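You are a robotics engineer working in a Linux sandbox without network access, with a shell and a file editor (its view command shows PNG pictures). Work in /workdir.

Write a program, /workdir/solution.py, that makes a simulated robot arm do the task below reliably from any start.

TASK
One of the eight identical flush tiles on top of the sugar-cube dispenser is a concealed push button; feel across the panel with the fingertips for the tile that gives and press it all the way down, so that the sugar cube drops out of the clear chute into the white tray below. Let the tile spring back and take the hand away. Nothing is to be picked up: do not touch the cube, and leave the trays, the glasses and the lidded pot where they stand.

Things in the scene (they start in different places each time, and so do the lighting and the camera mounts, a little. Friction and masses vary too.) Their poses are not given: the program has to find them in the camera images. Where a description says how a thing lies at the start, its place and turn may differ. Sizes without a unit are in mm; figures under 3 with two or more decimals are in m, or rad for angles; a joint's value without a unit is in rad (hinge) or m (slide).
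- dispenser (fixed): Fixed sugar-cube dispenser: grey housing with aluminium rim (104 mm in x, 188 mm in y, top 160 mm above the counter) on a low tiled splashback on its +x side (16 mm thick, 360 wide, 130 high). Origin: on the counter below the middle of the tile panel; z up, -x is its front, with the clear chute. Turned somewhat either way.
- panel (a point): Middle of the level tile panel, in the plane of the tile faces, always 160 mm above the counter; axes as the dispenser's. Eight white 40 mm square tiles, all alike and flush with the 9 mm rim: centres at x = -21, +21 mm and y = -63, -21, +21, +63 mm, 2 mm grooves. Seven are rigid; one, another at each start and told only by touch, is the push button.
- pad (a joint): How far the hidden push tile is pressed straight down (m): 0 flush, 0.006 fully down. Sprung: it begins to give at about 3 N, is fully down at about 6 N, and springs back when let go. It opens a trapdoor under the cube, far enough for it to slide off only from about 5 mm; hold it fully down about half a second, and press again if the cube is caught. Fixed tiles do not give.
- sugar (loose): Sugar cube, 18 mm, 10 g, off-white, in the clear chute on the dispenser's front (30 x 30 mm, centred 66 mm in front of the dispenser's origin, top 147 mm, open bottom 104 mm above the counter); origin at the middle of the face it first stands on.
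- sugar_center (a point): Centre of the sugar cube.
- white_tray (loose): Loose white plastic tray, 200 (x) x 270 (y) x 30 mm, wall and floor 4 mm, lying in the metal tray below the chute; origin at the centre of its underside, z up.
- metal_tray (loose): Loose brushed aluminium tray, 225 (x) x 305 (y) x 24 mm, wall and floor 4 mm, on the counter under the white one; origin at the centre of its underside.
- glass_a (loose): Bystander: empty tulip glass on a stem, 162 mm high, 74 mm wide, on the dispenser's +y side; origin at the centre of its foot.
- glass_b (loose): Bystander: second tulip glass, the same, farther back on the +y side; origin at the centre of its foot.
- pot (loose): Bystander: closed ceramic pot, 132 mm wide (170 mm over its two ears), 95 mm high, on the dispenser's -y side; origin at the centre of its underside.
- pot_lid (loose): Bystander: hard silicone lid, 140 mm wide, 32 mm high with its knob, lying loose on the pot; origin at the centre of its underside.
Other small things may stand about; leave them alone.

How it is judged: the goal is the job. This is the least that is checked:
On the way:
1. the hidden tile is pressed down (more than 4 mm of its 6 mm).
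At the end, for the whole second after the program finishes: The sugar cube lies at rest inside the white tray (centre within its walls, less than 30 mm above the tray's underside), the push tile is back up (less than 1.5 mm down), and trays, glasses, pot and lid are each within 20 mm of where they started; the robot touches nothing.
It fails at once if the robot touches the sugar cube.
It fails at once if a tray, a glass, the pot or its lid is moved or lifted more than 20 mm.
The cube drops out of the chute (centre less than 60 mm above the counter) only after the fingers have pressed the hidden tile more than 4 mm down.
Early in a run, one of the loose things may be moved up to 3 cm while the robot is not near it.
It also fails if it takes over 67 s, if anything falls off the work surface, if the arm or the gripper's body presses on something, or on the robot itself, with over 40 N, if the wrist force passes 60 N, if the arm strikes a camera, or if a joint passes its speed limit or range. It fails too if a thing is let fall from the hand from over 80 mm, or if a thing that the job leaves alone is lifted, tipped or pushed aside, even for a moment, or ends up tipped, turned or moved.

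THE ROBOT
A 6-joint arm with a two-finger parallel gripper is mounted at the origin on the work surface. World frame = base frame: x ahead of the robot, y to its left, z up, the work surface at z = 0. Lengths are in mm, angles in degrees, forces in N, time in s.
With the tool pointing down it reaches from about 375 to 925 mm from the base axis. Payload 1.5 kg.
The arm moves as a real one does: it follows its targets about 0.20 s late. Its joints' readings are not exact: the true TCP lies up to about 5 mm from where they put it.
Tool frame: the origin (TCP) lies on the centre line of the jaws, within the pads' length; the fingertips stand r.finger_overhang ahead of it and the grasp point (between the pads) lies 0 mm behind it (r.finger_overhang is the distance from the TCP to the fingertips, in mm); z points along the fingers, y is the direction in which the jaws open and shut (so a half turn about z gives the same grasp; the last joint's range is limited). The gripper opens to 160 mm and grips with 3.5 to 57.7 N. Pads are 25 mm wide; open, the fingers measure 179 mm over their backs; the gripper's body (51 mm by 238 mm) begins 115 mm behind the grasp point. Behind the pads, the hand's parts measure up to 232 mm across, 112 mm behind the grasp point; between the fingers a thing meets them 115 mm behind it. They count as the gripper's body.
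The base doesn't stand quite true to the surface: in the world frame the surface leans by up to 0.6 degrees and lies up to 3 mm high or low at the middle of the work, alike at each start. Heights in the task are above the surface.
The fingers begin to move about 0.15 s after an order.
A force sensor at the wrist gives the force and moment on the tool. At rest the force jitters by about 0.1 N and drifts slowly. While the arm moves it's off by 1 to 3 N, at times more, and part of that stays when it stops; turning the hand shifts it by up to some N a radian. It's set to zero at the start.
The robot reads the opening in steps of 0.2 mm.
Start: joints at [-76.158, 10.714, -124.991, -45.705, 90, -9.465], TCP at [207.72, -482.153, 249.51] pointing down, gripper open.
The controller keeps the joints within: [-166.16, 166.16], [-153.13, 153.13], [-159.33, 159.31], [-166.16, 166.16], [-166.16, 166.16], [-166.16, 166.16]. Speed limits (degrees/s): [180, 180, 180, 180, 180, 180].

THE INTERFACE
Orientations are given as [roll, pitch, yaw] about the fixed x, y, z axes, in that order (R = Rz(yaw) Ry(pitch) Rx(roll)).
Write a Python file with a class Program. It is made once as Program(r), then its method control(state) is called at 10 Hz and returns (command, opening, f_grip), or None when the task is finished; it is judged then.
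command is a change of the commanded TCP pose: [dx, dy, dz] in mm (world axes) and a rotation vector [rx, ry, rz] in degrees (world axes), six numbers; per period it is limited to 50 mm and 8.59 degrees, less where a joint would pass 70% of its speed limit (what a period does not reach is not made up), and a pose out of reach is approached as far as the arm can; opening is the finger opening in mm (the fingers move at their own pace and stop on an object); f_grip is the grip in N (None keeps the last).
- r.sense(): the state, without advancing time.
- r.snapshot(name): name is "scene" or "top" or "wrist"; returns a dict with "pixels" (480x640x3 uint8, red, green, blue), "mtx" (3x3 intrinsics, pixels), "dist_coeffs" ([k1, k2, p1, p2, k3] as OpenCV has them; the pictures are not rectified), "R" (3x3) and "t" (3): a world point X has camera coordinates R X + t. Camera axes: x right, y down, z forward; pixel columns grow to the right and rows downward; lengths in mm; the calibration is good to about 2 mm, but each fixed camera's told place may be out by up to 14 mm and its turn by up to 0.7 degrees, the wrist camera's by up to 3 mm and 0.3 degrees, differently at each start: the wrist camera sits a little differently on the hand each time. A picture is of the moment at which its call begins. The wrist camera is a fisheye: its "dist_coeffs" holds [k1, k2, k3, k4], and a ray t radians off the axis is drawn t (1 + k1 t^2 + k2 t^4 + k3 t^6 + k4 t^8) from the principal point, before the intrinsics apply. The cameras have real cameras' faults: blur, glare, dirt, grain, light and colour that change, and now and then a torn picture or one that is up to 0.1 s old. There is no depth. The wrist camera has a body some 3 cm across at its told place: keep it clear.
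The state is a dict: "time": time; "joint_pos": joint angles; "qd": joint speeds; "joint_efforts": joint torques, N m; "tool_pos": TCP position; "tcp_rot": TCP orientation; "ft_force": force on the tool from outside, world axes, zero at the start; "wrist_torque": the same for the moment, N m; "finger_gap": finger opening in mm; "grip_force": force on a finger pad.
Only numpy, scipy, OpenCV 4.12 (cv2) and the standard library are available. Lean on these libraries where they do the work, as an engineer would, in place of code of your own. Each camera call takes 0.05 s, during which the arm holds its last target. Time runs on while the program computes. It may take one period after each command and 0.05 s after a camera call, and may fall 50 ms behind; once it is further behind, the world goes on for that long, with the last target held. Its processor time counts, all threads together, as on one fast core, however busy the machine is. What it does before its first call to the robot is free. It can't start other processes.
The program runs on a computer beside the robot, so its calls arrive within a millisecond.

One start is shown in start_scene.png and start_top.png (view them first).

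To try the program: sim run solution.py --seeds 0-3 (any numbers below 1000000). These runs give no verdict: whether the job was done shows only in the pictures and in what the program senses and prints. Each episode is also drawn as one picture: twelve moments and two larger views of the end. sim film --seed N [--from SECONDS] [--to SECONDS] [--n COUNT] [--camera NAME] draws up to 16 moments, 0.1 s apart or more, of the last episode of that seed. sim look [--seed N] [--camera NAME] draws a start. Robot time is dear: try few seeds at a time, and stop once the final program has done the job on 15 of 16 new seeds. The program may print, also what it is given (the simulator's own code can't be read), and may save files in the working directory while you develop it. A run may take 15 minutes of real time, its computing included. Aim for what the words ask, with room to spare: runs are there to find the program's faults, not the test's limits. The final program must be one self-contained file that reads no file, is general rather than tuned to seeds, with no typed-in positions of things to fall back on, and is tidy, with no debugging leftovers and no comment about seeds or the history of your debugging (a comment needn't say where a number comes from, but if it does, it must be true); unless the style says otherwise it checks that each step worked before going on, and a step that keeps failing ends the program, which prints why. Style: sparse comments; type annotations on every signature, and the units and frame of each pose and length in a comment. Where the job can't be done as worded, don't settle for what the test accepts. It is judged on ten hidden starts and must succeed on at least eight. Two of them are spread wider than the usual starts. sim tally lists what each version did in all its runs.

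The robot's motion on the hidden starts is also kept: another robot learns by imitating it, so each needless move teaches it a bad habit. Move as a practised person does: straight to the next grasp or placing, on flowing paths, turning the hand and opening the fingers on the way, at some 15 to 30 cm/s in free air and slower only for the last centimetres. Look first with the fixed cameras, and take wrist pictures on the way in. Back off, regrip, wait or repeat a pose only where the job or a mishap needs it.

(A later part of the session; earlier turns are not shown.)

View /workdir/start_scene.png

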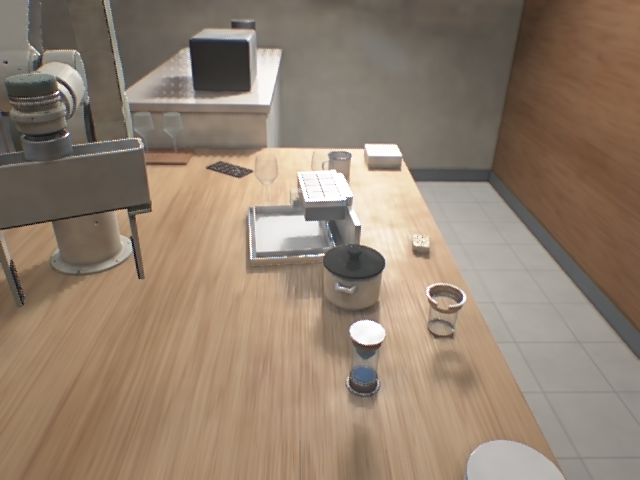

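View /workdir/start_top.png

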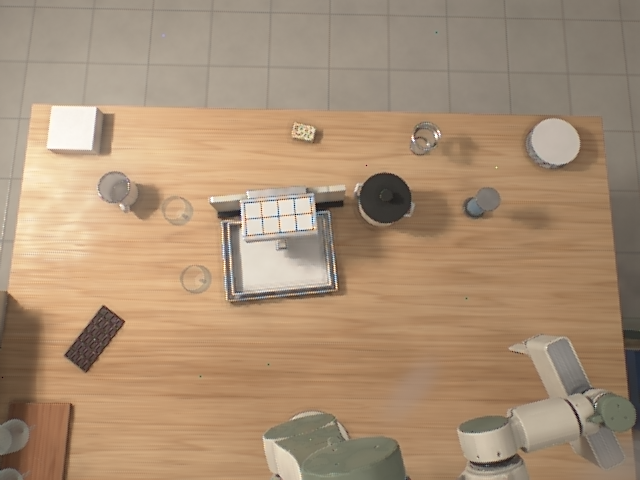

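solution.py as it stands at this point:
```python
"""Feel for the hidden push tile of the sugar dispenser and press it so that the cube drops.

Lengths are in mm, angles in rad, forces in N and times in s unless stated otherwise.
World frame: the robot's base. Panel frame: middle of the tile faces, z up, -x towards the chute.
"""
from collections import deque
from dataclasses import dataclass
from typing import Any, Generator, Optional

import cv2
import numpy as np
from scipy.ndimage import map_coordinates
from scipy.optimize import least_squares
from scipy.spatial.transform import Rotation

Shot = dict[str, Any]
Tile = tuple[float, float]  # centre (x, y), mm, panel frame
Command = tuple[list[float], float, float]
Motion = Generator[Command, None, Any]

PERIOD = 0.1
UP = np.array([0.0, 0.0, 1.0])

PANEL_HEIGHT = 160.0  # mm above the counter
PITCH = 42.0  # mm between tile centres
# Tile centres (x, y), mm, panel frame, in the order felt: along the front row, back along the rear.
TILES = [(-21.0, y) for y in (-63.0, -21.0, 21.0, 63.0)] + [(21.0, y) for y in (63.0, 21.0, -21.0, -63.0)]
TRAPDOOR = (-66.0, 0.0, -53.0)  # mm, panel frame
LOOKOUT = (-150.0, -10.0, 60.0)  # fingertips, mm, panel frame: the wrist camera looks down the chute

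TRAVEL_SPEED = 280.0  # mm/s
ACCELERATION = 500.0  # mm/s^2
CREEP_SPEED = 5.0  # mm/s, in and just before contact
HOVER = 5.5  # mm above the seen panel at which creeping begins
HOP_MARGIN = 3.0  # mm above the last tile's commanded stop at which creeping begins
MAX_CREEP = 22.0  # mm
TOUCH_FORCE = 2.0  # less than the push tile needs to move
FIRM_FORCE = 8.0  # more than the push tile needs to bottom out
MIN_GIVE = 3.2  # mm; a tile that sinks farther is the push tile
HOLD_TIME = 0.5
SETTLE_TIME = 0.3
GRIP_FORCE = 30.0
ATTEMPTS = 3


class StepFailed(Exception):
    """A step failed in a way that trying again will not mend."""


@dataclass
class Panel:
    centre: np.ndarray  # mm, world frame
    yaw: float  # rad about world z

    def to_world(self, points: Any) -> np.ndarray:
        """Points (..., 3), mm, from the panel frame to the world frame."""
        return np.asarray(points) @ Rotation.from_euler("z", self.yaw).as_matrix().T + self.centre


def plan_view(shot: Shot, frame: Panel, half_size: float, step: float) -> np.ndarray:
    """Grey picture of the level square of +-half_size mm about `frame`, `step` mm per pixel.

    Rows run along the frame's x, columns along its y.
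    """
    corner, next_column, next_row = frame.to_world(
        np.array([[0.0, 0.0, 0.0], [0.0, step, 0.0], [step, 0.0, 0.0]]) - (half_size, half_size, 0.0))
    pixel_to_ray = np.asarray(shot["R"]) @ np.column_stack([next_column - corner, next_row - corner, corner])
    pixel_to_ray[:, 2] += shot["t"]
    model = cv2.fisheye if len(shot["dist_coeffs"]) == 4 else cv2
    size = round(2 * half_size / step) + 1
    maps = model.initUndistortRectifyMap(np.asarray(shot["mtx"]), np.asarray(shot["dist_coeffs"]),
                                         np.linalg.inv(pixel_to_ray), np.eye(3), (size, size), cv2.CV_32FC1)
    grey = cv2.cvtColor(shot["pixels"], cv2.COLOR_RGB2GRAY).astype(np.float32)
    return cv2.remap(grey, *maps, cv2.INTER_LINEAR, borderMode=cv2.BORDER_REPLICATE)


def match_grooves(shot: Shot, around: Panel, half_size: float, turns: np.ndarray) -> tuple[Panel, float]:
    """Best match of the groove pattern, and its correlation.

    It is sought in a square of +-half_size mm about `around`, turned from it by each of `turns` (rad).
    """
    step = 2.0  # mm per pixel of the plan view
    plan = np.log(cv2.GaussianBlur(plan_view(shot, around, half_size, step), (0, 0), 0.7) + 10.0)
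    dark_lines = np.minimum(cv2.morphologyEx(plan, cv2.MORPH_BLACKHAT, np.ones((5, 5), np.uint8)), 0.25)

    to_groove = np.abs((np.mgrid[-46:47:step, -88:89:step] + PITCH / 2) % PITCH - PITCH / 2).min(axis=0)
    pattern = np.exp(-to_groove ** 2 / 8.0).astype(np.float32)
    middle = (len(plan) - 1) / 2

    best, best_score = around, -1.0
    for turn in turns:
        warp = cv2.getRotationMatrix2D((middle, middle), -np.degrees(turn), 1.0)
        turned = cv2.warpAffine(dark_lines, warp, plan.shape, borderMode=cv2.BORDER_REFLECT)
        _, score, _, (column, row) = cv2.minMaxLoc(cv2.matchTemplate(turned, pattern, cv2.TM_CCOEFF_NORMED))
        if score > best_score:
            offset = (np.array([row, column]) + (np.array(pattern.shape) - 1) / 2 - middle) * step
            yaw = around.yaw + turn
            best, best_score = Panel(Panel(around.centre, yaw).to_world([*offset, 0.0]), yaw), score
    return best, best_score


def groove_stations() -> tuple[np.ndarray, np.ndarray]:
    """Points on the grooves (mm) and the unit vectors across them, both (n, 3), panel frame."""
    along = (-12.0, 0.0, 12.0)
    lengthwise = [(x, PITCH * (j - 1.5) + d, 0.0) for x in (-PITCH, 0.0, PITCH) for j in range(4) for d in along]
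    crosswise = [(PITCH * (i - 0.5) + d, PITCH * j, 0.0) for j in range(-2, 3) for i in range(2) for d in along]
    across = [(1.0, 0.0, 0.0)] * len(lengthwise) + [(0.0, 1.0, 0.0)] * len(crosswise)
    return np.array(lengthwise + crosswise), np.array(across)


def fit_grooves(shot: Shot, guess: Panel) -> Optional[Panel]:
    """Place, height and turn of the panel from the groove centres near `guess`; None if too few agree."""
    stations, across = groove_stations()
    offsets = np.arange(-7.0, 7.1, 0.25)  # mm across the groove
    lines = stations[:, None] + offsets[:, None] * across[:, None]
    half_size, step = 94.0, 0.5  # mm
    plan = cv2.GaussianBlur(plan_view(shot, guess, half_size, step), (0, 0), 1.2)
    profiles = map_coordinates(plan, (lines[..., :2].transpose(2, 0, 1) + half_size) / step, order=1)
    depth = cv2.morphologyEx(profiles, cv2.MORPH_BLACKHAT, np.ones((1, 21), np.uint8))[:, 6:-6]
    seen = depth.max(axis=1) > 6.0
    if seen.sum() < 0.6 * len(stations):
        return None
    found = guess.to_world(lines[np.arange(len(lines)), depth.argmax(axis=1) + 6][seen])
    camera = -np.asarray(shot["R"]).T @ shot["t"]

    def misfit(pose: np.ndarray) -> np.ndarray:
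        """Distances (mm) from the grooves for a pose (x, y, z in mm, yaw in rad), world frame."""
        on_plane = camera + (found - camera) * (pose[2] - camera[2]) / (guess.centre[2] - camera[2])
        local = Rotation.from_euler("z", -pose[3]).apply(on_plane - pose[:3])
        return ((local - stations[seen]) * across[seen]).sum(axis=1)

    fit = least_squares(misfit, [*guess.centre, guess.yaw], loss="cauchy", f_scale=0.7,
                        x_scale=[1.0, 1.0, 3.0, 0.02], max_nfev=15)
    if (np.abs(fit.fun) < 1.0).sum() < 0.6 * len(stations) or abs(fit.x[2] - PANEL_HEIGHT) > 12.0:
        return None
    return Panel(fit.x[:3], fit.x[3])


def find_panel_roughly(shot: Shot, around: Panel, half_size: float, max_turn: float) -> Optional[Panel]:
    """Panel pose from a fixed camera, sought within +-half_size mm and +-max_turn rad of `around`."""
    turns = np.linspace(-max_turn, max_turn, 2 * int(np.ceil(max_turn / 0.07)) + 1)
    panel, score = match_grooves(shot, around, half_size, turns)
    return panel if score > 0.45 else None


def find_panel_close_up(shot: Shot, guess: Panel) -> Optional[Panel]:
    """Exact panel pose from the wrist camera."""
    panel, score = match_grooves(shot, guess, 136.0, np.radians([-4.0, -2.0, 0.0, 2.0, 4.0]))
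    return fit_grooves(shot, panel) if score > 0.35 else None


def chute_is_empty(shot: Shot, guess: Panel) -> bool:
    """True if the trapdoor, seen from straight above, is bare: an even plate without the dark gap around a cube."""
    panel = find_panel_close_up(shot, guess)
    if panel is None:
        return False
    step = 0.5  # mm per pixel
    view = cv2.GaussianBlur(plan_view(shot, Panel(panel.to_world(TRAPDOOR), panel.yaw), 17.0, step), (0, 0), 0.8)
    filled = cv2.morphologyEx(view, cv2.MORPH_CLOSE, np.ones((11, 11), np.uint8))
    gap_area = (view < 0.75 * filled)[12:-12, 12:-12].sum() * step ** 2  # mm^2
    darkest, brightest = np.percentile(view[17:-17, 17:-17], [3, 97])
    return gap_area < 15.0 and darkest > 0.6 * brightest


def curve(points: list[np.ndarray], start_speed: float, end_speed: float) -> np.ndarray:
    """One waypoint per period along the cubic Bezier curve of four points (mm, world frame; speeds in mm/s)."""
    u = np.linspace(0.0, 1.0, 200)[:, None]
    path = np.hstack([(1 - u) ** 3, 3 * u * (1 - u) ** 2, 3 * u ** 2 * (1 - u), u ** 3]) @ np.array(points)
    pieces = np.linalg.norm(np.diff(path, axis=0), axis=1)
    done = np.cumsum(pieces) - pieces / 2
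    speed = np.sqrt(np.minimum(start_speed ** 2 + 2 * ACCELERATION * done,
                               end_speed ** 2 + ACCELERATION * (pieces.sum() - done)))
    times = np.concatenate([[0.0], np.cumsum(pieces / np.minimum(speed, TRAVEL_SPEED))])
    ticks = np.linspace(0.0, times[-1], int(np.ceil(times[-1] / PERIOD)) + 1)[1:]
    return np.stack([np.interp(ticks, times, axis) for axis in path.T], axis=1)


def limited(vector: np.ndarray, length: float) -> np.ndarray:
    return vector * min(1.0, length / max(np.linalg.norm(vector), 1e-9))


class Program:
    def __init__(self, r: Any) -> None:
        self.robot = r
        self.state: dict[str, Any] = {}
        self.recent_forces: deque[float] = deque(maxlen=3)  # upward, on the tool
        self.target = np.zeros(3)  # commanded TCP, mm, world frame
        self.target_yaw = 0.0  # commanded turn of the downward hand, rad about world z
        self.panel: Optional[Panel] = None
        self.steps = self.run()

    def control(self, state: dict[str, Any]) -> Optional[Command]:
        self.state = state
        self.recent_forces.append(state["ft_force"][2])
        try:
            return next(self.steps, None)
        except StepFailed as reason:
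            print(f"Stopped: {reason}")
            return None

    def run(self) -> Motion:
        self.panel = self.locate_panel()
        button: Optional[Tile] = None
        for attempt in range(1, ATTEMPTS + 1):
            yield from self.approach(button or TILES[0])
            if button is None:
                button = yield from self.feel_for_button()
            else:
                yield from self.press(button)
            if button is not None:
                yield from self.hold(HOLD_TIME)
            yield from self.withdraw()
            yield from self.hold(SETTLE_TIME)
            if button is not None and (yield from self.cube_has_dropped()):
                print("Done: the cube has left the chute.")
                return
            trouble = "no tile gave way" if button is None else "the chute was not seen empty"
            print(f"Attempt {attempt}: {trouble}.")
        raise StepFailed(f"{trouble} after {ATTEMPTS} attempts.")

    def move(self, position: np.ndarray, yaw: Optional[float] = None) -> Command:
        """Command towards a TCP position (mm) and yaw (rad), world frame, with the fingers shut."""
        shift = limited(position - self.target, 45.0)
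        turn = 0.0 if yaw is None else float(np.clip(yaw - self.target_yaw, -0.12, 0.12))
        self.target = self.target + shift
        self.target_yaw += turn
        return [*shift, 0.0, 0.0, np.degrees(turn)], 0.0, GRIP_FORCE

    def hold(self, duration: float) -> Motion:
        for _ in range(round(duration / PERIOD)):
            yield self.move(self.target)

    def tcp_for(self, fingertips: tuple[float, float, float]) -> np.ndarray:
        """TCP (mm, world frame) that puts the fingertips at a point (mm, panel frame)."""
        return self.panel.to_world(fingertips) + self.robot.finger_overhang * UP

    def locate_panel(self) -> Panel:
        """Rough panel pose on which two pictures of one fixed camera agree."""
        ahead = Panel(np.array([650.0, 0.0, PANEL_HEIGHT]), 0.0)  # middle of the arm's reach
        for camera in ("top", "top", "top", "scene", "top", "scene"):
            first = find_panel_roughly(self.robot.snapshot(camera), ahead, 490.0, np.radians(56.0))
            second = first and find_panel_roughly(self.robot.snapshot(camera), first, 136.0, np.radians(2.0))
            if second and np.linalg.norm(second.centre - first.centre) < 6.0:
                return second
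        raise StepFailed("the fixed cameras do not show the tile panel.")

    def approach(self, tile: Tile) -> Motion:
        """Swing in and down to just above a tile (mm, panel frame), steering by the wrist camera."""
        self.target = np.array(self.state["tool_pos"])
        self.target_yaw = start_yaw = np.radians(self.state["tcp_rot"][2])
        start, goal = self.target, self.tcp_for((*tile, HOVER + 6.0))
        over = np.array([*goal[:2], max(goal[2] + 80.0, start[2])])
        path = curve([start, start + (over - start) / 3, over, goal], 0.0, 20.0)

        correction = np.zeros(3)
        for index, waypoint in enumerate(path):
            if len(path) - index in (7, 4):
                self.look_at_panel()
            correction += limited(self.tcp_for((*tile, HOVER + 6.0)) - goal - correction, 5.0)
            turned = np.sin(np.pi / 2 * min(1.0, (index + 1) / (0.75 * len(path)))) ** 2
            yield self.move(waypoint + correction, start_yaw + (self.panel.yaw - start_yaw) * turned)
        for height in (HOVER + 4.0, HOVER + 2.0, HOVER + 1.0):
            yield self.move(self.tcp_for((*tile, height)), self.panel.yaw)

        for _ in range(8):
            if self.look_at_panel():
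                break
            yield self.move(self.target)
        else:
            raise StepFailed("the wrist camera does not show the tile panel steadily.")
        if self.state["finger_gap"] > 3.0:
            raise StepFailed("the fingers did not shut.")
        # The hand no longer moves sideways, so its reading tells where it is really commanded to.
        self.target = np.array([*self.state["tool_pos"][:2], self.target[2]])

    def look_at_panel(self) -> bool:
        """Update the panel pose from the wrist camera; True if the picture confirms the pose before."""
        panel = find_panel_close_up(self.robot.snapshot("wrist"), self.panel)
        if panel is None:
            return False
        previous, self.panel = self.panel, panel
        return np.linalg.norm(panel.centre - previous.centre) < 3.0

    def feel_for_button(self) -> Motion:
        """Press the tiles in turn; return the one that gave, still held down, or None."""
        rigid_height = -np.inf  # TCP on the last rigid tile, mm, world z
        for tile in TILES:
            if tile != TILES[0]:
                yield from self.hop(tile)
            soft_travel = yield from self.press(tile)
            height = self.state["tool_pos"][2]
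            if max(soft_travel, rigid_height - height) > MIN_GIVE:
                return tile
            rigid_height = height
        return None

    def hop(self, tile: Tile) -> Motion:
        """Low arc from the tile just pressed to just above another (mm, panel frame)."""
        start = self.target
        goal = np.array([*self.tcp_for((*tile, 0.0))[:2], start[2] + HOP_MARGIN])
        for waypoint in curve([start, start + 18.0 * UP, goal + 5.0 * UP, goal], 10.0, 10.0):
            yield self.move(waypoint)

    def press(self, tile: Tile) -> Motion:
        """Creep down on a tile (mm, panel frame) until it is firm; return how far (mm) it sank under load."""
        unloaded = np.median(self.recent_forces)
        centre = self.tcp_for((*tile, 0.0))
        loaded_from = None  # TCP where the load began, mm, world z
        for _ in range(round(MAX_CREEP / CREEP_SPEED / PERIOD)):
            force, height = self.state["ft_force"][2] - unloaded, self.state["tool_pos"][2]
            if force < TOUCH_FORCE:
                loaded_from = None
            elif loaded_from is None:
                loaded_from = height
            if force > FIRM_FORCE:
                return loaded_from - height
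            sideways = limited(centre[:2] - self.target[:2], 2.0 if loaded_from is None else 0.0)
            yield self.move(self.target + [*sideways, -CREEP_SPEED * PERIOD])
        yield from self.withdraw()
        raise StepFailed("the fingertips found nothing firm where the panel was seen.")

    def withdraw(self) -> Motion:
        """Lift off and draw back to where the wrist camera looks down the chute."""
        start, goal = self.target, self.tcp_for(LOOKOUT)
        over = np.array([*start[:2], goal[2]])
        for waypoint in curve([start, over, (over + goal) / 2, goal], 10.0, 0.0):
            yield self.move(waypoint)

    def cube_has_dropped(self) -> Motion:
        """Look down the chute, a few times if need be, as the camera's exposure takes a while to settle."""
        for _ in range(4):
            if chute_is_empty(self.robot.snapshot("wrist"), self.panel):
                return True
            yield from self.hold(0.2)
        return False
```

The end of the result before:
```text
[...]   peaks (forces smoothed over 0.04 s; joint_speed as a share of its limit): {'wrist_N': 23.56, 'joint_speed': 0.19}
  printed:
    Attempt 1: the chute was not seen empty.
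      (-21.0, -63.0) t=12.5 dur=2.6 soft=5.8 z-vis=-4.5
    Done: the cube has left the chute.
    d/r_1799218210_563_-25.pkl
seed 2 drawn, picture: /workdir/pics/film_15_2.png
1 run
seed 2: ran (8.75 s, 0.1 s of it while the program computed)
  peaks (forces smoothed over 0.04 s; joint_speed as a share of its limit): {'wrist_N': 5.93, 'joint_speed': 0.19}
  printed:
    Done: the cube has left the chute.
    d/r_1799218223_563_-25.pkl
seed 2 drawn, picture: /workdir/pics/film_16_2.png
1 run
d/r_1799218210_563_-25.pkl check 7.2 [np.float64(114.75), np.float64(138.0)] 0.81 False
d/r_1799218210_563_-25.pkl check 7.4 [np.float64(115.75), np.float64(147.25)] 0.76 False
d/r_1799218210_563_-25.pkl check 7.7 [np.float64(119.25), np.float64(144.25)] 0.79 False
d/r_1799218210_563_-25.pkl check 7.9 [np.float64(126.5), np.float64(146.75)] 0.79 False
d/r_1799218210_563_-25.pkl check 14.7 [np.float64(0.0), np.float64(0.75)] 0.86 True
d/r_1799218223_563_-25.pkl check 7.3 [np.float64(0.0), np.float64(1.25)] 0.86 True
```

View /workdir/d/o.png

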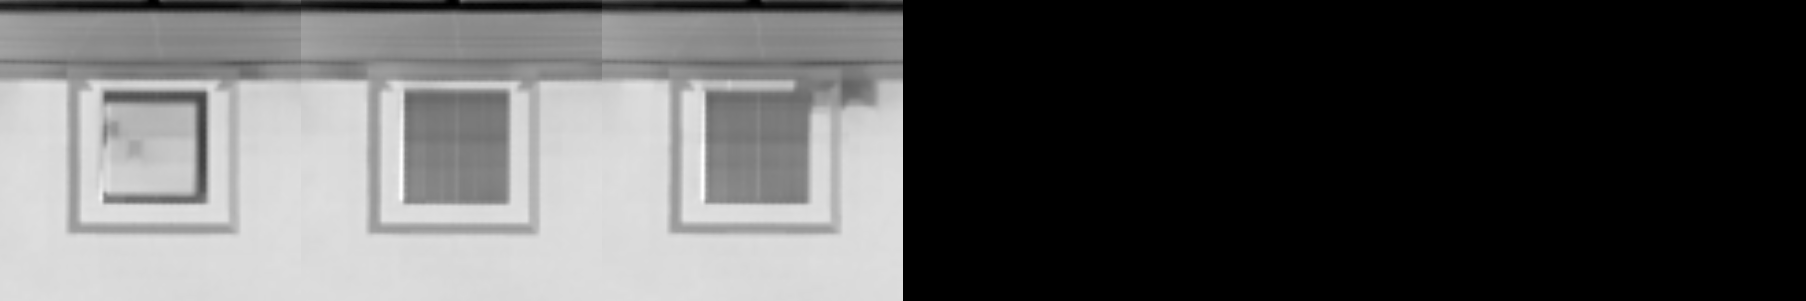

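```bash
cd /workdir; sed -i 's/gap_area < 15.0/gap_area < 25.0/' solution.py; cat > t2.py <<'E'
import pickle,glob,numpy as np,solution as S
np.set_printoptions(precision=1,suppress=True,linewidth=200)
A=S.Panel(np.array([650.,0,160]),0)
for f in sorted(glob.glob('d/s*.pkl')):
    d=pickle.load(open(f,'rb'))
    a=S.find_panel_roughly(d['top'],A,490,np.radians(56));b=S.find_panel_roughly(d['top2'],a,136,np.radians(2))
    c,sc=S.match_grooves(d['scene'],A,490,np.radians(np.arange(-56,57,4)))
    print(a.centre,b.centre,round(np.degrees(b.yaw)),'scene',c.centre,round(np.degrees(c.yaw)),round(sc,2))
E
python3 t2.py; cat solution.py; awk 'length>120' solution.py
```

```text
[599.   66.9 160. ] [599.   66.9 160. ] 12 scene [591.5 102.1 160. ] 12 0.52
[635.7 -61.5 160. ] [635.7 -61.5 160. ] -22 scene [876.   4. 160.] 0 0.47
[ 617.8 -199.7  160. ] [ 617.8 -199.7  160. ] -12 scene [ 609.2 -191.7  160. ] -12 0.54
[588.6  19.7 160. ] [588.6  19.7 160. ] 14 scene [938.   8. 160.] 0 0.36
[582.7 -18.4 160. ] [582.7 -18.4 160. ] -14 scene [1076. -362.  160.] 0 0.46
[607.1 -69.2 160. ] [607.1 -69.2 160. ] -6 scene [605. -41. 160.] -4 0.54
[642.7 214.3 160. ] [642.7 214.3 160. ] 16 scene [ 926. -366.  160.] 0 0.48
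[635.2 117.5 160. ] [635.2 117.5 160. ] 14 scene [629.3 108.5 160. ] 16 0.47
[628.2  61.7 160. ] [628.2  61.7 160. ] -2 scene [1074. -232.  160.] 0 0.42
"""Feel for the hidden push tile of the sugar dispenser and press it so that the cube drops.

Lengths are in mm, angles in rad, forces in N and times in s unless stated otherwise.
World frame: the robot's base. Panel frame: middle of the tile faces, z up, -x towards the chute.
"""
from collections import deque
from dataclasses import dataclass
from typing import Any, Generator, Optional

import cv2
import numpy as np
from scipy.ndimage import map_coordinates
from scipy.optimize import least_squares
from scipy.spatial.transform import Rotation

Shot = dict[str, Any]
Tile = tuple[float, float]  # centre (x, y), mm, panel frame
Command = tuple[list[float], float, float]
Motion = Generator[Command, None, Any]

PERIOD = 0.1
UP = np.array([0.0, 0.0, 1.0])

PANEL_HEIGHT = 160.0  # mm above the counter
PITCH = 42.0  # mm between tile centres
# Tile centres (x, y), mm, panel frame, in the order felt: along the front row, back along the rear.
TILES = [(-21.0, y) for y in (-63.0, -21.0, 21.0, 63.0)] + [(21.0, y) for y in (63.0, 21.0, -21.0, -63.0)]
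TRAPDOOR = (-66.0, 0.0, -53.0)  # mm, panel frame
LOOKOUT = (-150.0, -10.0, 60.0)  # fingertips, mm, panel frame: the wrist camera looks down the chute

TRAVEL_SPEED = 280.0  # mm/s
ACCELERATION = 500.0  # mm/s^2
CREEP_SPEED = 5.0  # mm/s, in and just before contact
HOVER = 5.5  # mm above the seen panel at which creeping begins
HOP_MARGIN = 3.0  # mm above the last tile's commanded stop at which creeping begins
MAX_CREEP = 22.0  # mm
TOUCH_FORCE = 2.0  # less than the push tile needs to move
FIRM_FORCE = 8.0  # more than the push tile needs to bottom out
MIN_GIVE = 3.2  # mm; a tile that sinks farther is the push tile
HOLD_TIME = 0.5
SETTLE_TIME = 0.3
GRIP_FORCE = 30.0
ATTEMPTS = 3


class StepFailed(Exception):
    """A step failed in a way that trying again will not mend."""


@dataclass
class Panel:
    centre: np.ndarray  # mm, world frame
    yaw: float  # rad about world z

    def to_world(self, points: Any) -> np.ndarray:
        """Points (..., 3), mm, from the panel frame to the world frame."""
        return np.asarray(points) @ Rotation.from_euler("z", self.yaw).as_matrix().T + self.centre


def plan_view(shot: Shot, frame: Panel, half_size: float, step: float) -> np.ndarray:
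    """Grey picture of the level square of +-half_size mm about `frame`, `step` mm per pixel.

    Rows run along the frame's x, columns along its y.
    """
    corner, next_column, next_row = frame.to_world(
        np.array([[0.0, 0.0, 0.0], [0.0, step, 0.0], [step, 0.0, 0.0]]) - (half_size, half_size, 0.0))
    pixel_to_ray = np.asarray(shot["R"]) @ np.column_stack([next_column - corner, next_row - corner, corner])
    pixel_to_ray[:, 2] += shot["t"]
    model = cv2.fisheye if len(shot["dist_coeffs"]) == 4 else cv2
    size = round(2 * half_size / step) + 1
    maps = model.initUndistortRectifyMap(np.asarray(shot["mtx"]), np.asarray(shot["dist_coeffs"]),
                                         np.linalg.inv(pixel_to_ray), np.eye(3), (size, size), cv2.CV_32FC1)
    grey = cv2.cvtColor(shot["pixels"], cv2.COLOR_RGB2GRAY).astype(np.float32)
    return cv2.remap(grey, *maps, cv2.INTER_LINEAR, borderMode=cv2.BORDER_REPLICATE)


def match_grooves(shot: Shot, around: Panel, half_size: float, turns: np.ndarray) -> tuple[Panel, float]:
    """Best match of the groove pattern, and its correlation.

    It is sought in a square of +-half_size mm about `around`, turned from it by each of `turns` (rad).
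    """
    step = 2.0  # mm per pixel of the plan view
    plan = np.log(cv2.GaussianBlur(plan_view(shot, around, half_size, step), (0, 0), 0.7) + 10.0)
    dark_lines = np.minimum(cv2.morphologyEx(plan, cv2.MORPH_BLACKHAT, np.ones((5, 5), np.uint8)), 0.25)

    to_groove = np.abs((np.mgrid[-46:47:step, -88:89:step] + PITCH / 2) % PITCH - PITCH / 2).min(axis=0)
    pattern = np.exp(-to_groove ** 2 / 8.0).astype(np.float32)
    middle = (len(plan) - 1) / 2

    best, best_score = around, -1.0
    for turn in turns:
        warp = cv2.getRotationMatrix2D((middle, middle), -np.degrees(turn), 1.0)
        turned = cv2.warpAffine(dark_lines, warp, plan.shape, borderMode=cv2.BORDER_REFLECT)
        _, score, _, (column, row) = cv2.minMaxLoc(cv2.matchTemplate(turned, pattern, cv2.TM_CCOEFF_NORMED))
        if score > best_score:
            offset = (np.array([row, column]) + (np.array(pattern.shape) - 1) / 2 - middle) * step
            yaw = around.yaw + turn
            best, best_score = Panel(Panel(around.centre, yaw).to_world([*offset, 0.0]), yaw), score
    return best, best_score


def groove_stations() -> tuple[np.ndarray, np.ndarray]:
    """Points on the grooves (mm) and the unit vectors across them, both (n, 3), panel frame."""
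    along = (-12.0, 0.0, 12.0)
    lengthwise = [(x, PITCH * (j - 1.5) + d, 0.0) for x in (-PITCH, 0.0, PITCH) for j in range(4) for d in along]
    crosswise = [(PITCH * (i - 0.5) + d, PITCH * j, 0.0) for j in range(-2, 3) for i in range(2) for d in along]
    across = [(1.0, 0.0, 0.0)] * len(lengthwise) + [(0.0, 1.0, 0.0)] * len(crosswise)
    return np.array(lengthwise + crosswise), np.array(across)


def fit_grooves(shot: Shot, guess: Panel) -> Optional[Panel]:
    """Place, height and turn of the panel from the groove centres near `guess`; None if too few agree."""
    stations, across = groove_stations()
    offsets = np.arange(-7.0, 7.1, 0.25)  # mm across the groove
    lines = stations[:, None] + offsets[:, None] * across[:, None]
    half_size, step = 94.0, 0.5  # mm
    plan = cv2.GaussianBlur(plan_view(shot, guess, half_size, step), (0, 0), 1.2)
    profiles = map_coordinates(plan, (lines[..., :2].transpose(2, 0, 1) + half_size) / step, order=1)
    depth = cv2.morphologyEx(profiles, cv2.MORPH_BLACKHAT, np.ones((1, 21), np.uint8))[:, 6:-6]
    seen = depth.max(axis=1) > 6.0
    if seen.sum() < 0.6 * len(stations):
        return None
    found = guess.to_world(lines[np.arange(len(lines)), depth.argmax(axis=1) + 6][seen])
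    camera = -np.asarray(shot["R"]).T @ shot["t"]

    def misfit(pose: np.ndarray) -> np.ndarray:
        """Distances (mm) from the grooves for a pose (x, y, z in mm, yaw in rad), world frame."""
        on_plane = camera + (found - camera) * (pose[2] - camera[2]) / (guess.centre[2] - camera[2])
        local = Rotation.from_euler("z", -pose[3]).apply(on_plane - pose[:3])
        return ((local - stations[seen]) * across[seen]).sum(axis=1)

    fit = least_squares(misfit, [*guess.centre, guess.yaw], loss="cauchy", f_scale=0.7,
                        x_scale=[1.0, 1.0, 3.0, 0.02], max_nfev=15)
    if (np.abs(fit.fun) < 1.0).sum() < 0.6 * len(stations) or abs(fit.x[2] - PANEL_HEIGHT) > 12.0:
        return None
    return Panel(fit.x[:3], fit.x[3])


def find_panel_roughly(shot: Shot, around: Panel, half_size: float, max_turn: float) -> Optional[Panel]:
    """Panel pose from a fixed camera, sought within +-half_size mm and +-max_turn rad of `around`."""
    turns = np.linspace(-max_turn, max_turn, 2 * int(np.ceil(max_turn / 0.07)) + 1)
    panel, score = match_grooves(shot, around, half_size, turns)
    return panel if score > 0.45 else None


def find_panel_close_up(shot: Shot, guess: Panel) -> Optional[Panel]:
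    """Exact panel pose from the wrist camera."""
    panel, score = match_grooves(shot, guess, 136.0, np.radians([-4.0, -2.0, 0.0, 2.0, 4.0]))
    return fit_grooves(shot, panel) if score > 0.35 else None


def chute_is_empty(shot: Shot, guess: Panel) -> bool:
    """True if the trapdoor, seen from straight above, is bare: an even plate without the dark gap around a cube."""
    panel = find_panel_close_up(shot, guess)
    if panel is None:
        return False
    step = 0.5  # mm per pixel
    view = cv2.GaussianBlur(plan_view(shot, Panel(panel.to_world(TRAPDOOR), panel.yaw), 17.0, step), (0, 0), 0.8)
    filled = cv2.morphologyEx(view, cv2.MORPH_CLOSE, np.ones((11, 11), np.uint8))
    gap_area = (view < 0.75 * filled)[12:-12, 12:-12].sum() * step ** 2  # mm^2
    darkest, brightest = np.percentile(view[17:-17, 17:-17], [3, 97])
    return gap_area < 25.0 and darkest > 0.6 * brightest


def curve(points: list[np.ndarray], start_speed: float, end_speed: float) -> np.ndarray:
    """One waypoint per period along the cubic Bezier curve of four points (mm, world frame; speeds in mm/s)."""
    u = np.linspace(0.0, 1.0, 200)[:, None]
    path = np.hstack([(1 - u) ** 3, 3 * u * (1 - u) ** 2, 3 * u ** 2 * (1 - u), u ** 3]) @ np.array(points)
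    pieces = np.linalg.norm(np.diff(path, axis=0), axis=1)
    done = np.cumsum(pieces) - pieces / 2
    speed = np.sqrt(np.minimum(start_speed ** 2 + 2 * ACCELERATION * done,
                               end_speed ** 2 + ACCELERATION * (pieces.sum() - done)))
    times = np.concatenate([[0.0], np.cumsum(pieces / np.minimum(speed, TRAVEL_SPEED))])
    ticks = np.linspace(0.0, times[-1], int(np.ceil(times[-1] / PERIOD)) + 1)[1:]
    return np.stack([np.interp(ticks, times, axis) for axis in path.T], axis=1)


def limited(vector: np.ndarray, length: float) -> np.ndarray:
    return vector * min(1.0, length / max(np.linalg.norm(vector), 1e-9))


class Program:
    def __init__(self, r: Any) -> None:
        self.robot = r
        self.state: dict[str, Any] = {}
        self.recent_forces: deque[float] = deque(maxlen=3)  # upward, on the tool
        self.target = np.zeros(3)  # commanded TCP, mm, world frame
        self.target_yaw = 0.0  # commanded turn of the downward hand, rad about world z
        self.panel: Optional[Panel] = None
        self.steps = self.run()

    def control(self, state: dict[str, Any]) -> Optional[Command]:
        self.state = state
        self.recent_forces.append(state["ft_force"][2])
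        try:
            return next(self.steps, None)
        except StepFailed as reason:
            print(f"Stopped: {reason}")
            return None

    def run(self) -> Motion:
        self.panel = self.locate_panel()
        button: Optional[Tile] = None
        for attempt in range(1, ATTEMPTS + 1):
            yield from self.approach(button or TILES[0])
            if button is None:
                button = yield from self.feel_for_button()
            else:
                yield from self.press(button)
            if button is not None:
                yield from self.hold(HOLD_TIME)
            yield from self.withdraw()
            yield from self.hold(SETTLE_TIME)
            if button is not None and (yield from self.cube_has_dropped()):
                print("Done: the cube has left the chute.")
                return
            trouble = "no tile gave way" if button is None else "the chute was not seen empty"
            print(f"Attempt {attempt}: {trouble}.")
        raise StepFailed(f"{trouble} after {ATTEMPTS} attempts.")

    def move(self, position: np.ndarray, yaw: Optional[float] = None) -> Command:
        """Command towards a TCP position (mm) and yaw (rad), world frame, with the fingers shut."""
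        shift = limited(position - self.target, 45.0)
        turn = 0.0 if yaw is None else float(np.clip(yaw - self.target_yaw, -0.12, 0.12))
        self.target = self.target + shift
        self.target_yaw += turn
        return [*shift, 0.0, 0.0, np.degrees(turn)], 0.0, GRIP_FORCE

    def hold(self, duration: float) -> Motion:
        for _ in range(round(duration / PERIOD)):
            yield self.move(self.target)

    def tcp_for(self, fingertips: tuple[float, float, float]) -> np.ndarray:
        """TCP (mm, world frame) that puts the fingertips at a point (mm, panel frame)."""
        return self.panel.to_world(fingertips) + self.robot.finger_overhang * UP

    def locate_panel(self) -> Panel:
        """Rough panel pose on which two pictures of one fixed camera agree."""
        ahead = Panel(np.array([650.0, 0.0, PANEL_HEIGHT]), 0.0)  # middle of the arm's reach
        for camera in ("top", "top", "top", "scene", "top", "scene"):
            first = find_panel_roughly(self.robot.snapshot(camera), ahead, 490.0, np.radians(56.0))
            second = first and find_panel_roughly(self.robot.snapshot(camera), first, 136.0, np.radians(2.0))
            if second and np.linalg.norm(second.centre - first.centre) < 6.0:
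                return second
        raise StepFailed("the fixed cameras do not show the tile panel.")

    def approach(self, tile: Tile) -> Motion:
        """Swing in and down to just above a tile (mm, panel frame), steering by the wrist camera."""
        self.target = np.array(self.state["tool_pos"])
        self.target_yaw = start_yaw = np.radians(self.state["tcp_rot"][2])
        start, goal = self.target, self.tcp_for((*tile, HOVER + 6.0))
        over = np.array([*goal[:2], max(goal[2] + 80.0, start[2])])
        path = curve([start, start + (over - start) / 3, over, goal], 0.0, 20.0)

        correction = np.zeros(3)
        for index, waypoint in enumerate(path):
            if len(path) - index in (7, 4):
                self.look_at_panel()
            correction += limited(self.tcp_for((*tile, HOVER + 6.0)) - goal - correction, 5.0)
            turned = np.sin(np.pi / 2 * min(1.0, (index + 1) / (0.75 * len(path)))) ** 2
            yield self.move(waypoint + correction, start_yaw + (self.panel.yaw - start_yaw) * turned)
        for height in (HOVER + 4.0, HOVER + 2.0, HOVER + 1.0):
            yield self.move(self.tcp_for((*tile, height)), self.panel.yaw)

        for _ in range(8):
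            if self.look_at_panel():
                break
            yield self.move(self.target)
        else:
            raise StepFailed("the wrist camera does not show the tile panel steadily.")
        if self.state["finger_gap"] > 3.0:
            raise StepFailed("the fingers did not shut.")
        # The hand no longer moves sideways, so its reading tells where it is really commanded to.
        self.target = np.array([*self.state["tool_pos"][:2], self.target[2]])

    def look_at_panel(self) -> bool:
        """Update the panel pose from the wrist camera; True if the picture confirms the pose before."""
        panel = find_panel_close_up(self.robot.snapshot("wrist"), self.panel)
        if panel is None:
            return False
        previous, self.panel = self.panel, panel
        return np.linalg.norm(panel.centre - previous.centre) < 3.0

    def feel_for_button(self) -> Motion:
        """Press the tiles in turn; return the one that gave, still held down, or None."""
        rigid_height = -np.inf  # TCP on the last rigid tile, mm, world z
        for tile in TILES:
            if tile != TILES[0]:
                yield from self.hop(tile)
            soft_travel = yield from self.press(tile)
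            height = self.state["tool_pos"][2]
            if max(soft_travel, rigid_height - height) > MIN_GIVE:
                return tile
            rigid_height = height
        return None

    def hop(self, tile: Tile) -> Motion:
        """Low arc from the tile just pressed to just above another (mm, panel frame)."""
        start = self.target
        goal = np.array([*self.tcp_for((*tile, 0.0))[:2], start[2] + HOP_MARGIN])
        for waypoint in curve([start, start + 18.0 * UP, goal + 5.0 * UP, goal], 10.0, 10.0):
            yield self.move(waypoint)

    def press(self, tile: Tile) -> Motion:
        """Creep down on a tile (mm, panel frame) until it is firm; return how far (mm) it sank under load."""
        unloaded = np.median(self.recent_forces)
        centre = self.tcp_for((*tile, 0.0))
        loaded_from = None  # TCP where the load began, mm, world z
        for _ in range(round(MAX_CREEP / CREEP_SPEED / PERIOD)):
            force, height = self.state["ft_force"][2] - unloaded, self.state["tool_pos"][2]
            if force < TOUCH_FORCE:
                loaded_from = None
            elif loaded_from is None:
                loaded_from = height
            if force > FIRM_FORCE:
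                return loaded_from - height
            sideways = limited(centre[:2] - self.target[:2], 2.0 if loaded_from is None else 0.0)
            yield self.move(self.target + [*sideways, -CREEP_SPEED * PERIOD])
        yield from self.withdraw()
        raise StepFailed("the fingertips found nothing firm where the panel was seen.")

    def withdraw(self) -> Motion:
        """Lift off and draw back to where the wrist camera looks down the chute."""
        start, goal = self.target, self.tcp_for(LOOKOUT)
        over = np.array([*start[:2], goal[2]])
        for waypoint in curve([start, over, (over + goal) / 2, goal], 10.0, 0.0):
            yield self.move(waypoint)

    def cube_has_dropped(self) -> Motion:
        """Look down the chute, a few times if need be, as the camera's exposure takes a while to settle."""
        for _ in range(4):
            if chute_is_empty(self.robot.snapshot("wrist"), self.panel):
                return True
            yield from self.hold(0.2)
        return False
```

```bash
cd /workdir; python3 - <<'E'
s=open('solution.py').read()
def rep(a,b):
    global s
    assert s.count(a)==1,a
    s=s.replace(a,b)
rep('two pictures of one fixed camera agree','two pictures of the top camera agree')
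rep('for camera in ("top", "top", "top", "scene", "top", "scene"):','for _ in range(5):')
s=s.replace('snapshot(camera)','snapshot("top")')
rep('the fixed cameras do not show','the top camera does not show')
rep('Panel pose from a fixed camera','Panel pose from the top camera')
rep('score > 0.45','score > 0.5')
rep("# middle of the arm's reach","# middle of the arm's reach, mm, world frame")
rep('''        for _ in range(8):
            if self.look_at_panel():
                break
            yield self.move(self.target)
''','''        for _ in range(12):
            confirmed = self.look_at_panel()
            above_tile = self.tcp_for((*tile, HOVER + 1.0))
            if confirmed and np.linalg.norm((self.state["tool_pos"] - above_tile)[:2]) < 3.5:
                break
            yield self.move(above_tile, self.panel.yaw)
''')
rep('"the wrist camera does not show the tile panel steadily."','"the wrist camera did not confirm that the fingertips are over the tile."')
rep("# The hand no longer moves sideways, so its reading tells where it is really commanded to.","# The hand has stopped sideways: take out the offset between the commanded and the read position.")
rep("rigid_height = -np.inf  #","rigid_height = None  #")
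rep("            if tile != TILES[0]:\n","            if rigid_height is not None:\n")
rep("            if max(soft_travel, rigid_height - height) > MIN_GIVE:\n","            give = soft_travel if rigid_height is None else rigid_height - height\n            if give > MIN_GIVE:\n                print(f\"The tile at {tile} gave {give:.1f} mm.\")\n")
rep("def limited(vector: np.ndarray, length: float) -> np.ndarray:\n","def limited(vector: np.ndarray, length: float) -> np.ndarray:\n    \"\"\"The vector, shortened to at most `length` (both in mm).\"\"\"\n")
rep("HOLD_TIME = 0.5\nSETTLE_TIME = 0.3\n","HOLD_TIME = 0.5  # s\nSETTLE_TIME = 0.3  # s\n")
rep("TOUCH_FORCE = 2.0  # less","TOUCH_FORCE = 2.0  # N, less");rep("FIRM_FORCE = 8.0  # more","FIRM_FORCE = 8.0  # N, more")
rep("GRIP_FORCE = 30.0","GRIP_FORCE = 30.0  # N");rep("PERIOD = 0.1\n","PERIOD = 0.1  # s\n")
open('solution.py','w').write(s)
E
sim run solution.py --seeds 100-103
cat > m.py <<'E'
import cv2,numpy as np,sys,glob,os
o=[]
for k in sys.argv[1:]:
    im=cv2.imread(max(glob.glob(f'pics/film_*_{k}.png'),key=os.path.getmtime))
    c=[cv2.resize(im[y:y+225,x:x+300][60:180,80:200],(420,420),interpolation=cv2.INTER_CUBIC) for x,y in((0,0),(900,450))]
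    c.append(cv2.resize(im[675:975,150:450],(420,420)))
    o.append(np.vstack(c));cv2.putText(o[-1],k,(5,25),0,.9,(0,255,255),2)
cv2.imwrite('d/o.png',np.hstack(o))
E
python3 m.py 100 101 102 103
```

View /workdir/d/o.png

```text
seed 100: ran (19.77 s, 0.17 s of it while the program computed)
  peaks (forces smoothed over 0.04 s; joint_speed as a share of its limit): {'wrist_N': 29.39, 'joint_speed': 0.18}
  printed:
    The tile at (21.0, -63.0) gave 5.7 mm.
    Done: the cube has left the chute.
seed 101: ran (25.1 s, 0.15 s of it while the program computed)
  peaks (forces smoothed over 0.04 s; joint_speed as a share of its limit): {'wrist_N': 20.54, 'joint_speed': 0.18}
  printed:
    The tile at (21.0, 63.0) gave 6.0 mm.
    Attempt 1: the chute was not seen empty.
    Done: the cube has left the chute.
seed 102: ran (14.31 s, 0.21 s of it while the program computed)
  peaks (forces smoothed over 0.04 s; joint_speed as a share of its limit): {'wrist_N': 21.74, 'joint_speed': 0.19}
  printed:
    The tile at (-21.0, 63.0) gave 6.4 mm.
    Done: the cube has left the chute.
seed 103: ran (19.27 s, 0.07 s of it while the program computed)
  peaks (forces smoothed over 0.04 s; joint_speed as a share of its limit): {'wrist_N': 25.33, 'joint_speed': 0.18}
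  printed:
    The tile at (21.0, -63.0) gave 5.8 mm.
    Done: the cube has left the chute.
seed 100 drawn, picture: /workdir/pics/film_20_100.png
seed 101 drawn, picture: /workdir/pics/film_20_101.png
seed 102 drawn, picture: /workdir/pics/film_20_102.png
seed 103 drawn, picture: /workdir/pics/film_20_103.png
4 run
```

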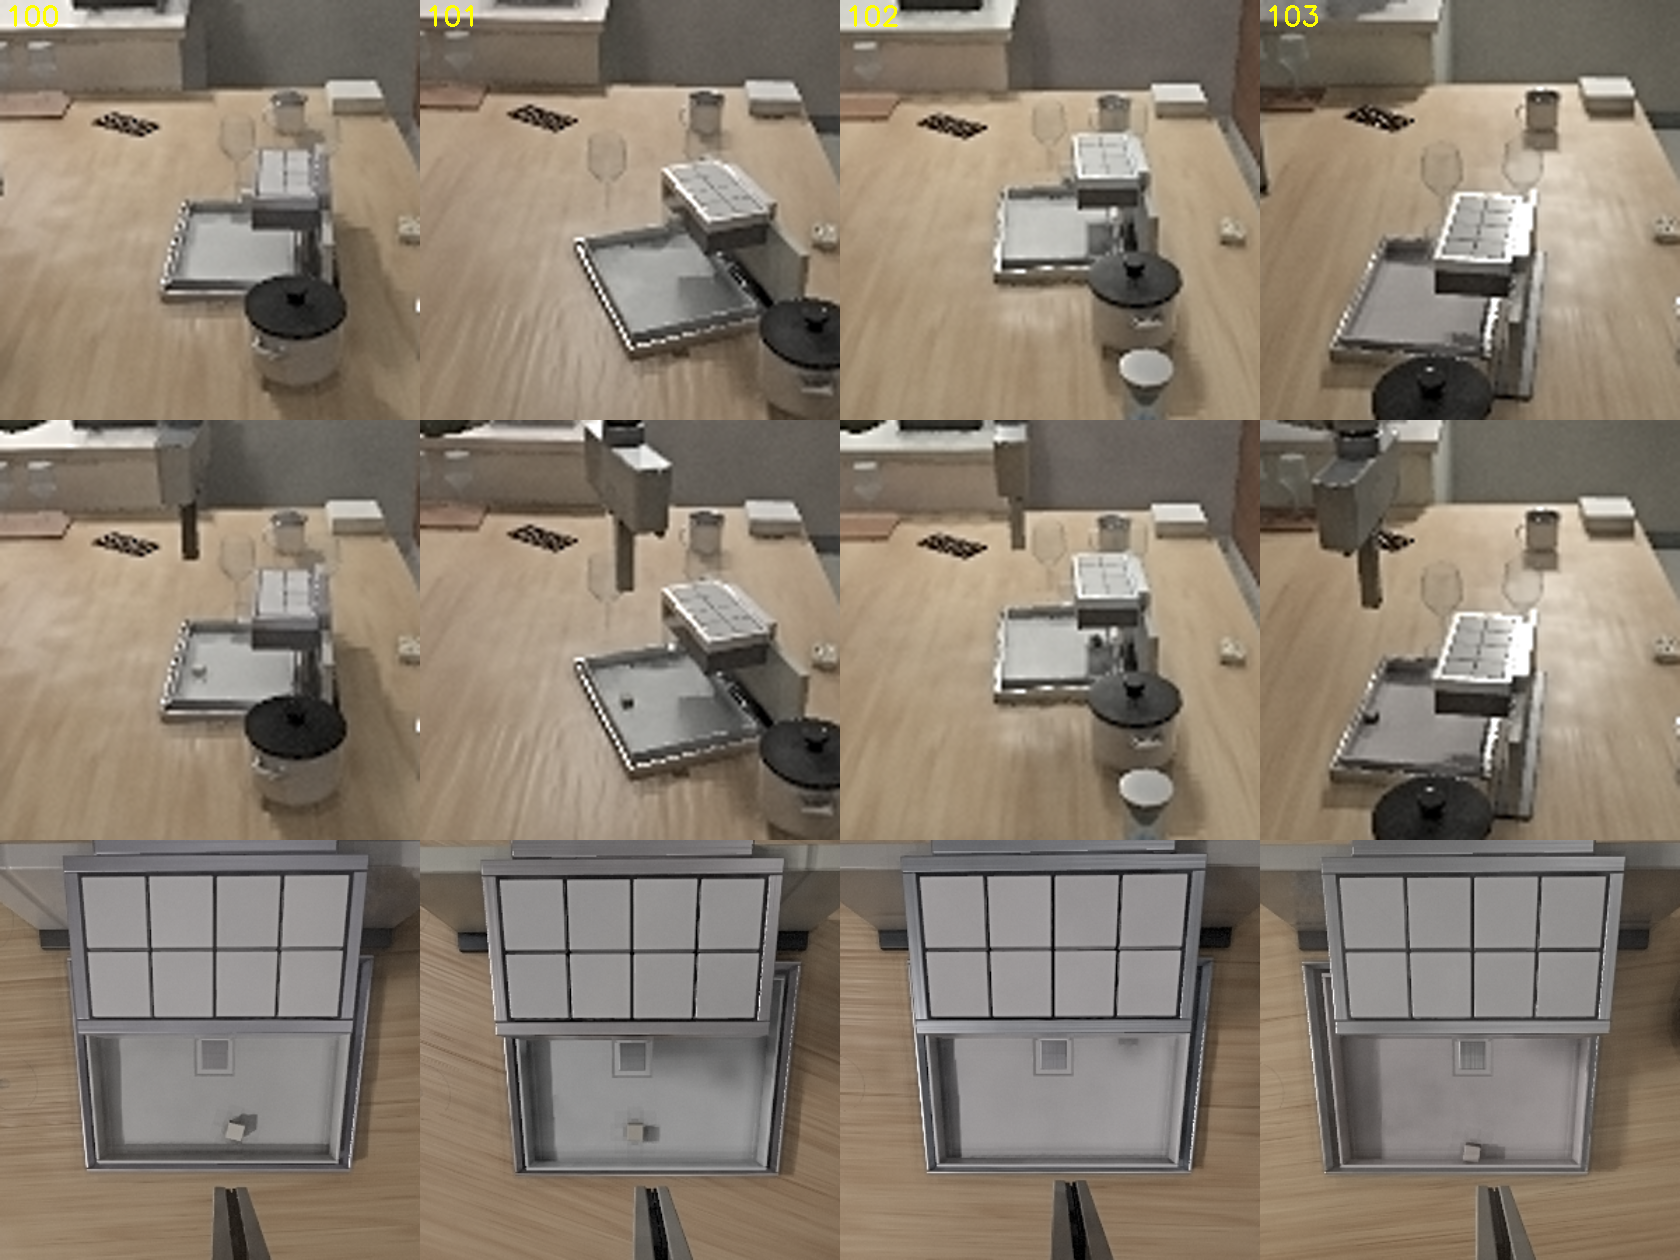

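```bash
cd /workdir; sim film --seed 101 --from 12.5 --to 24 --n 12 --camera wrist
```

View /workdir/pics/film_20_101.png

```text
picture: /workdir/pics/part_1_101.png
```

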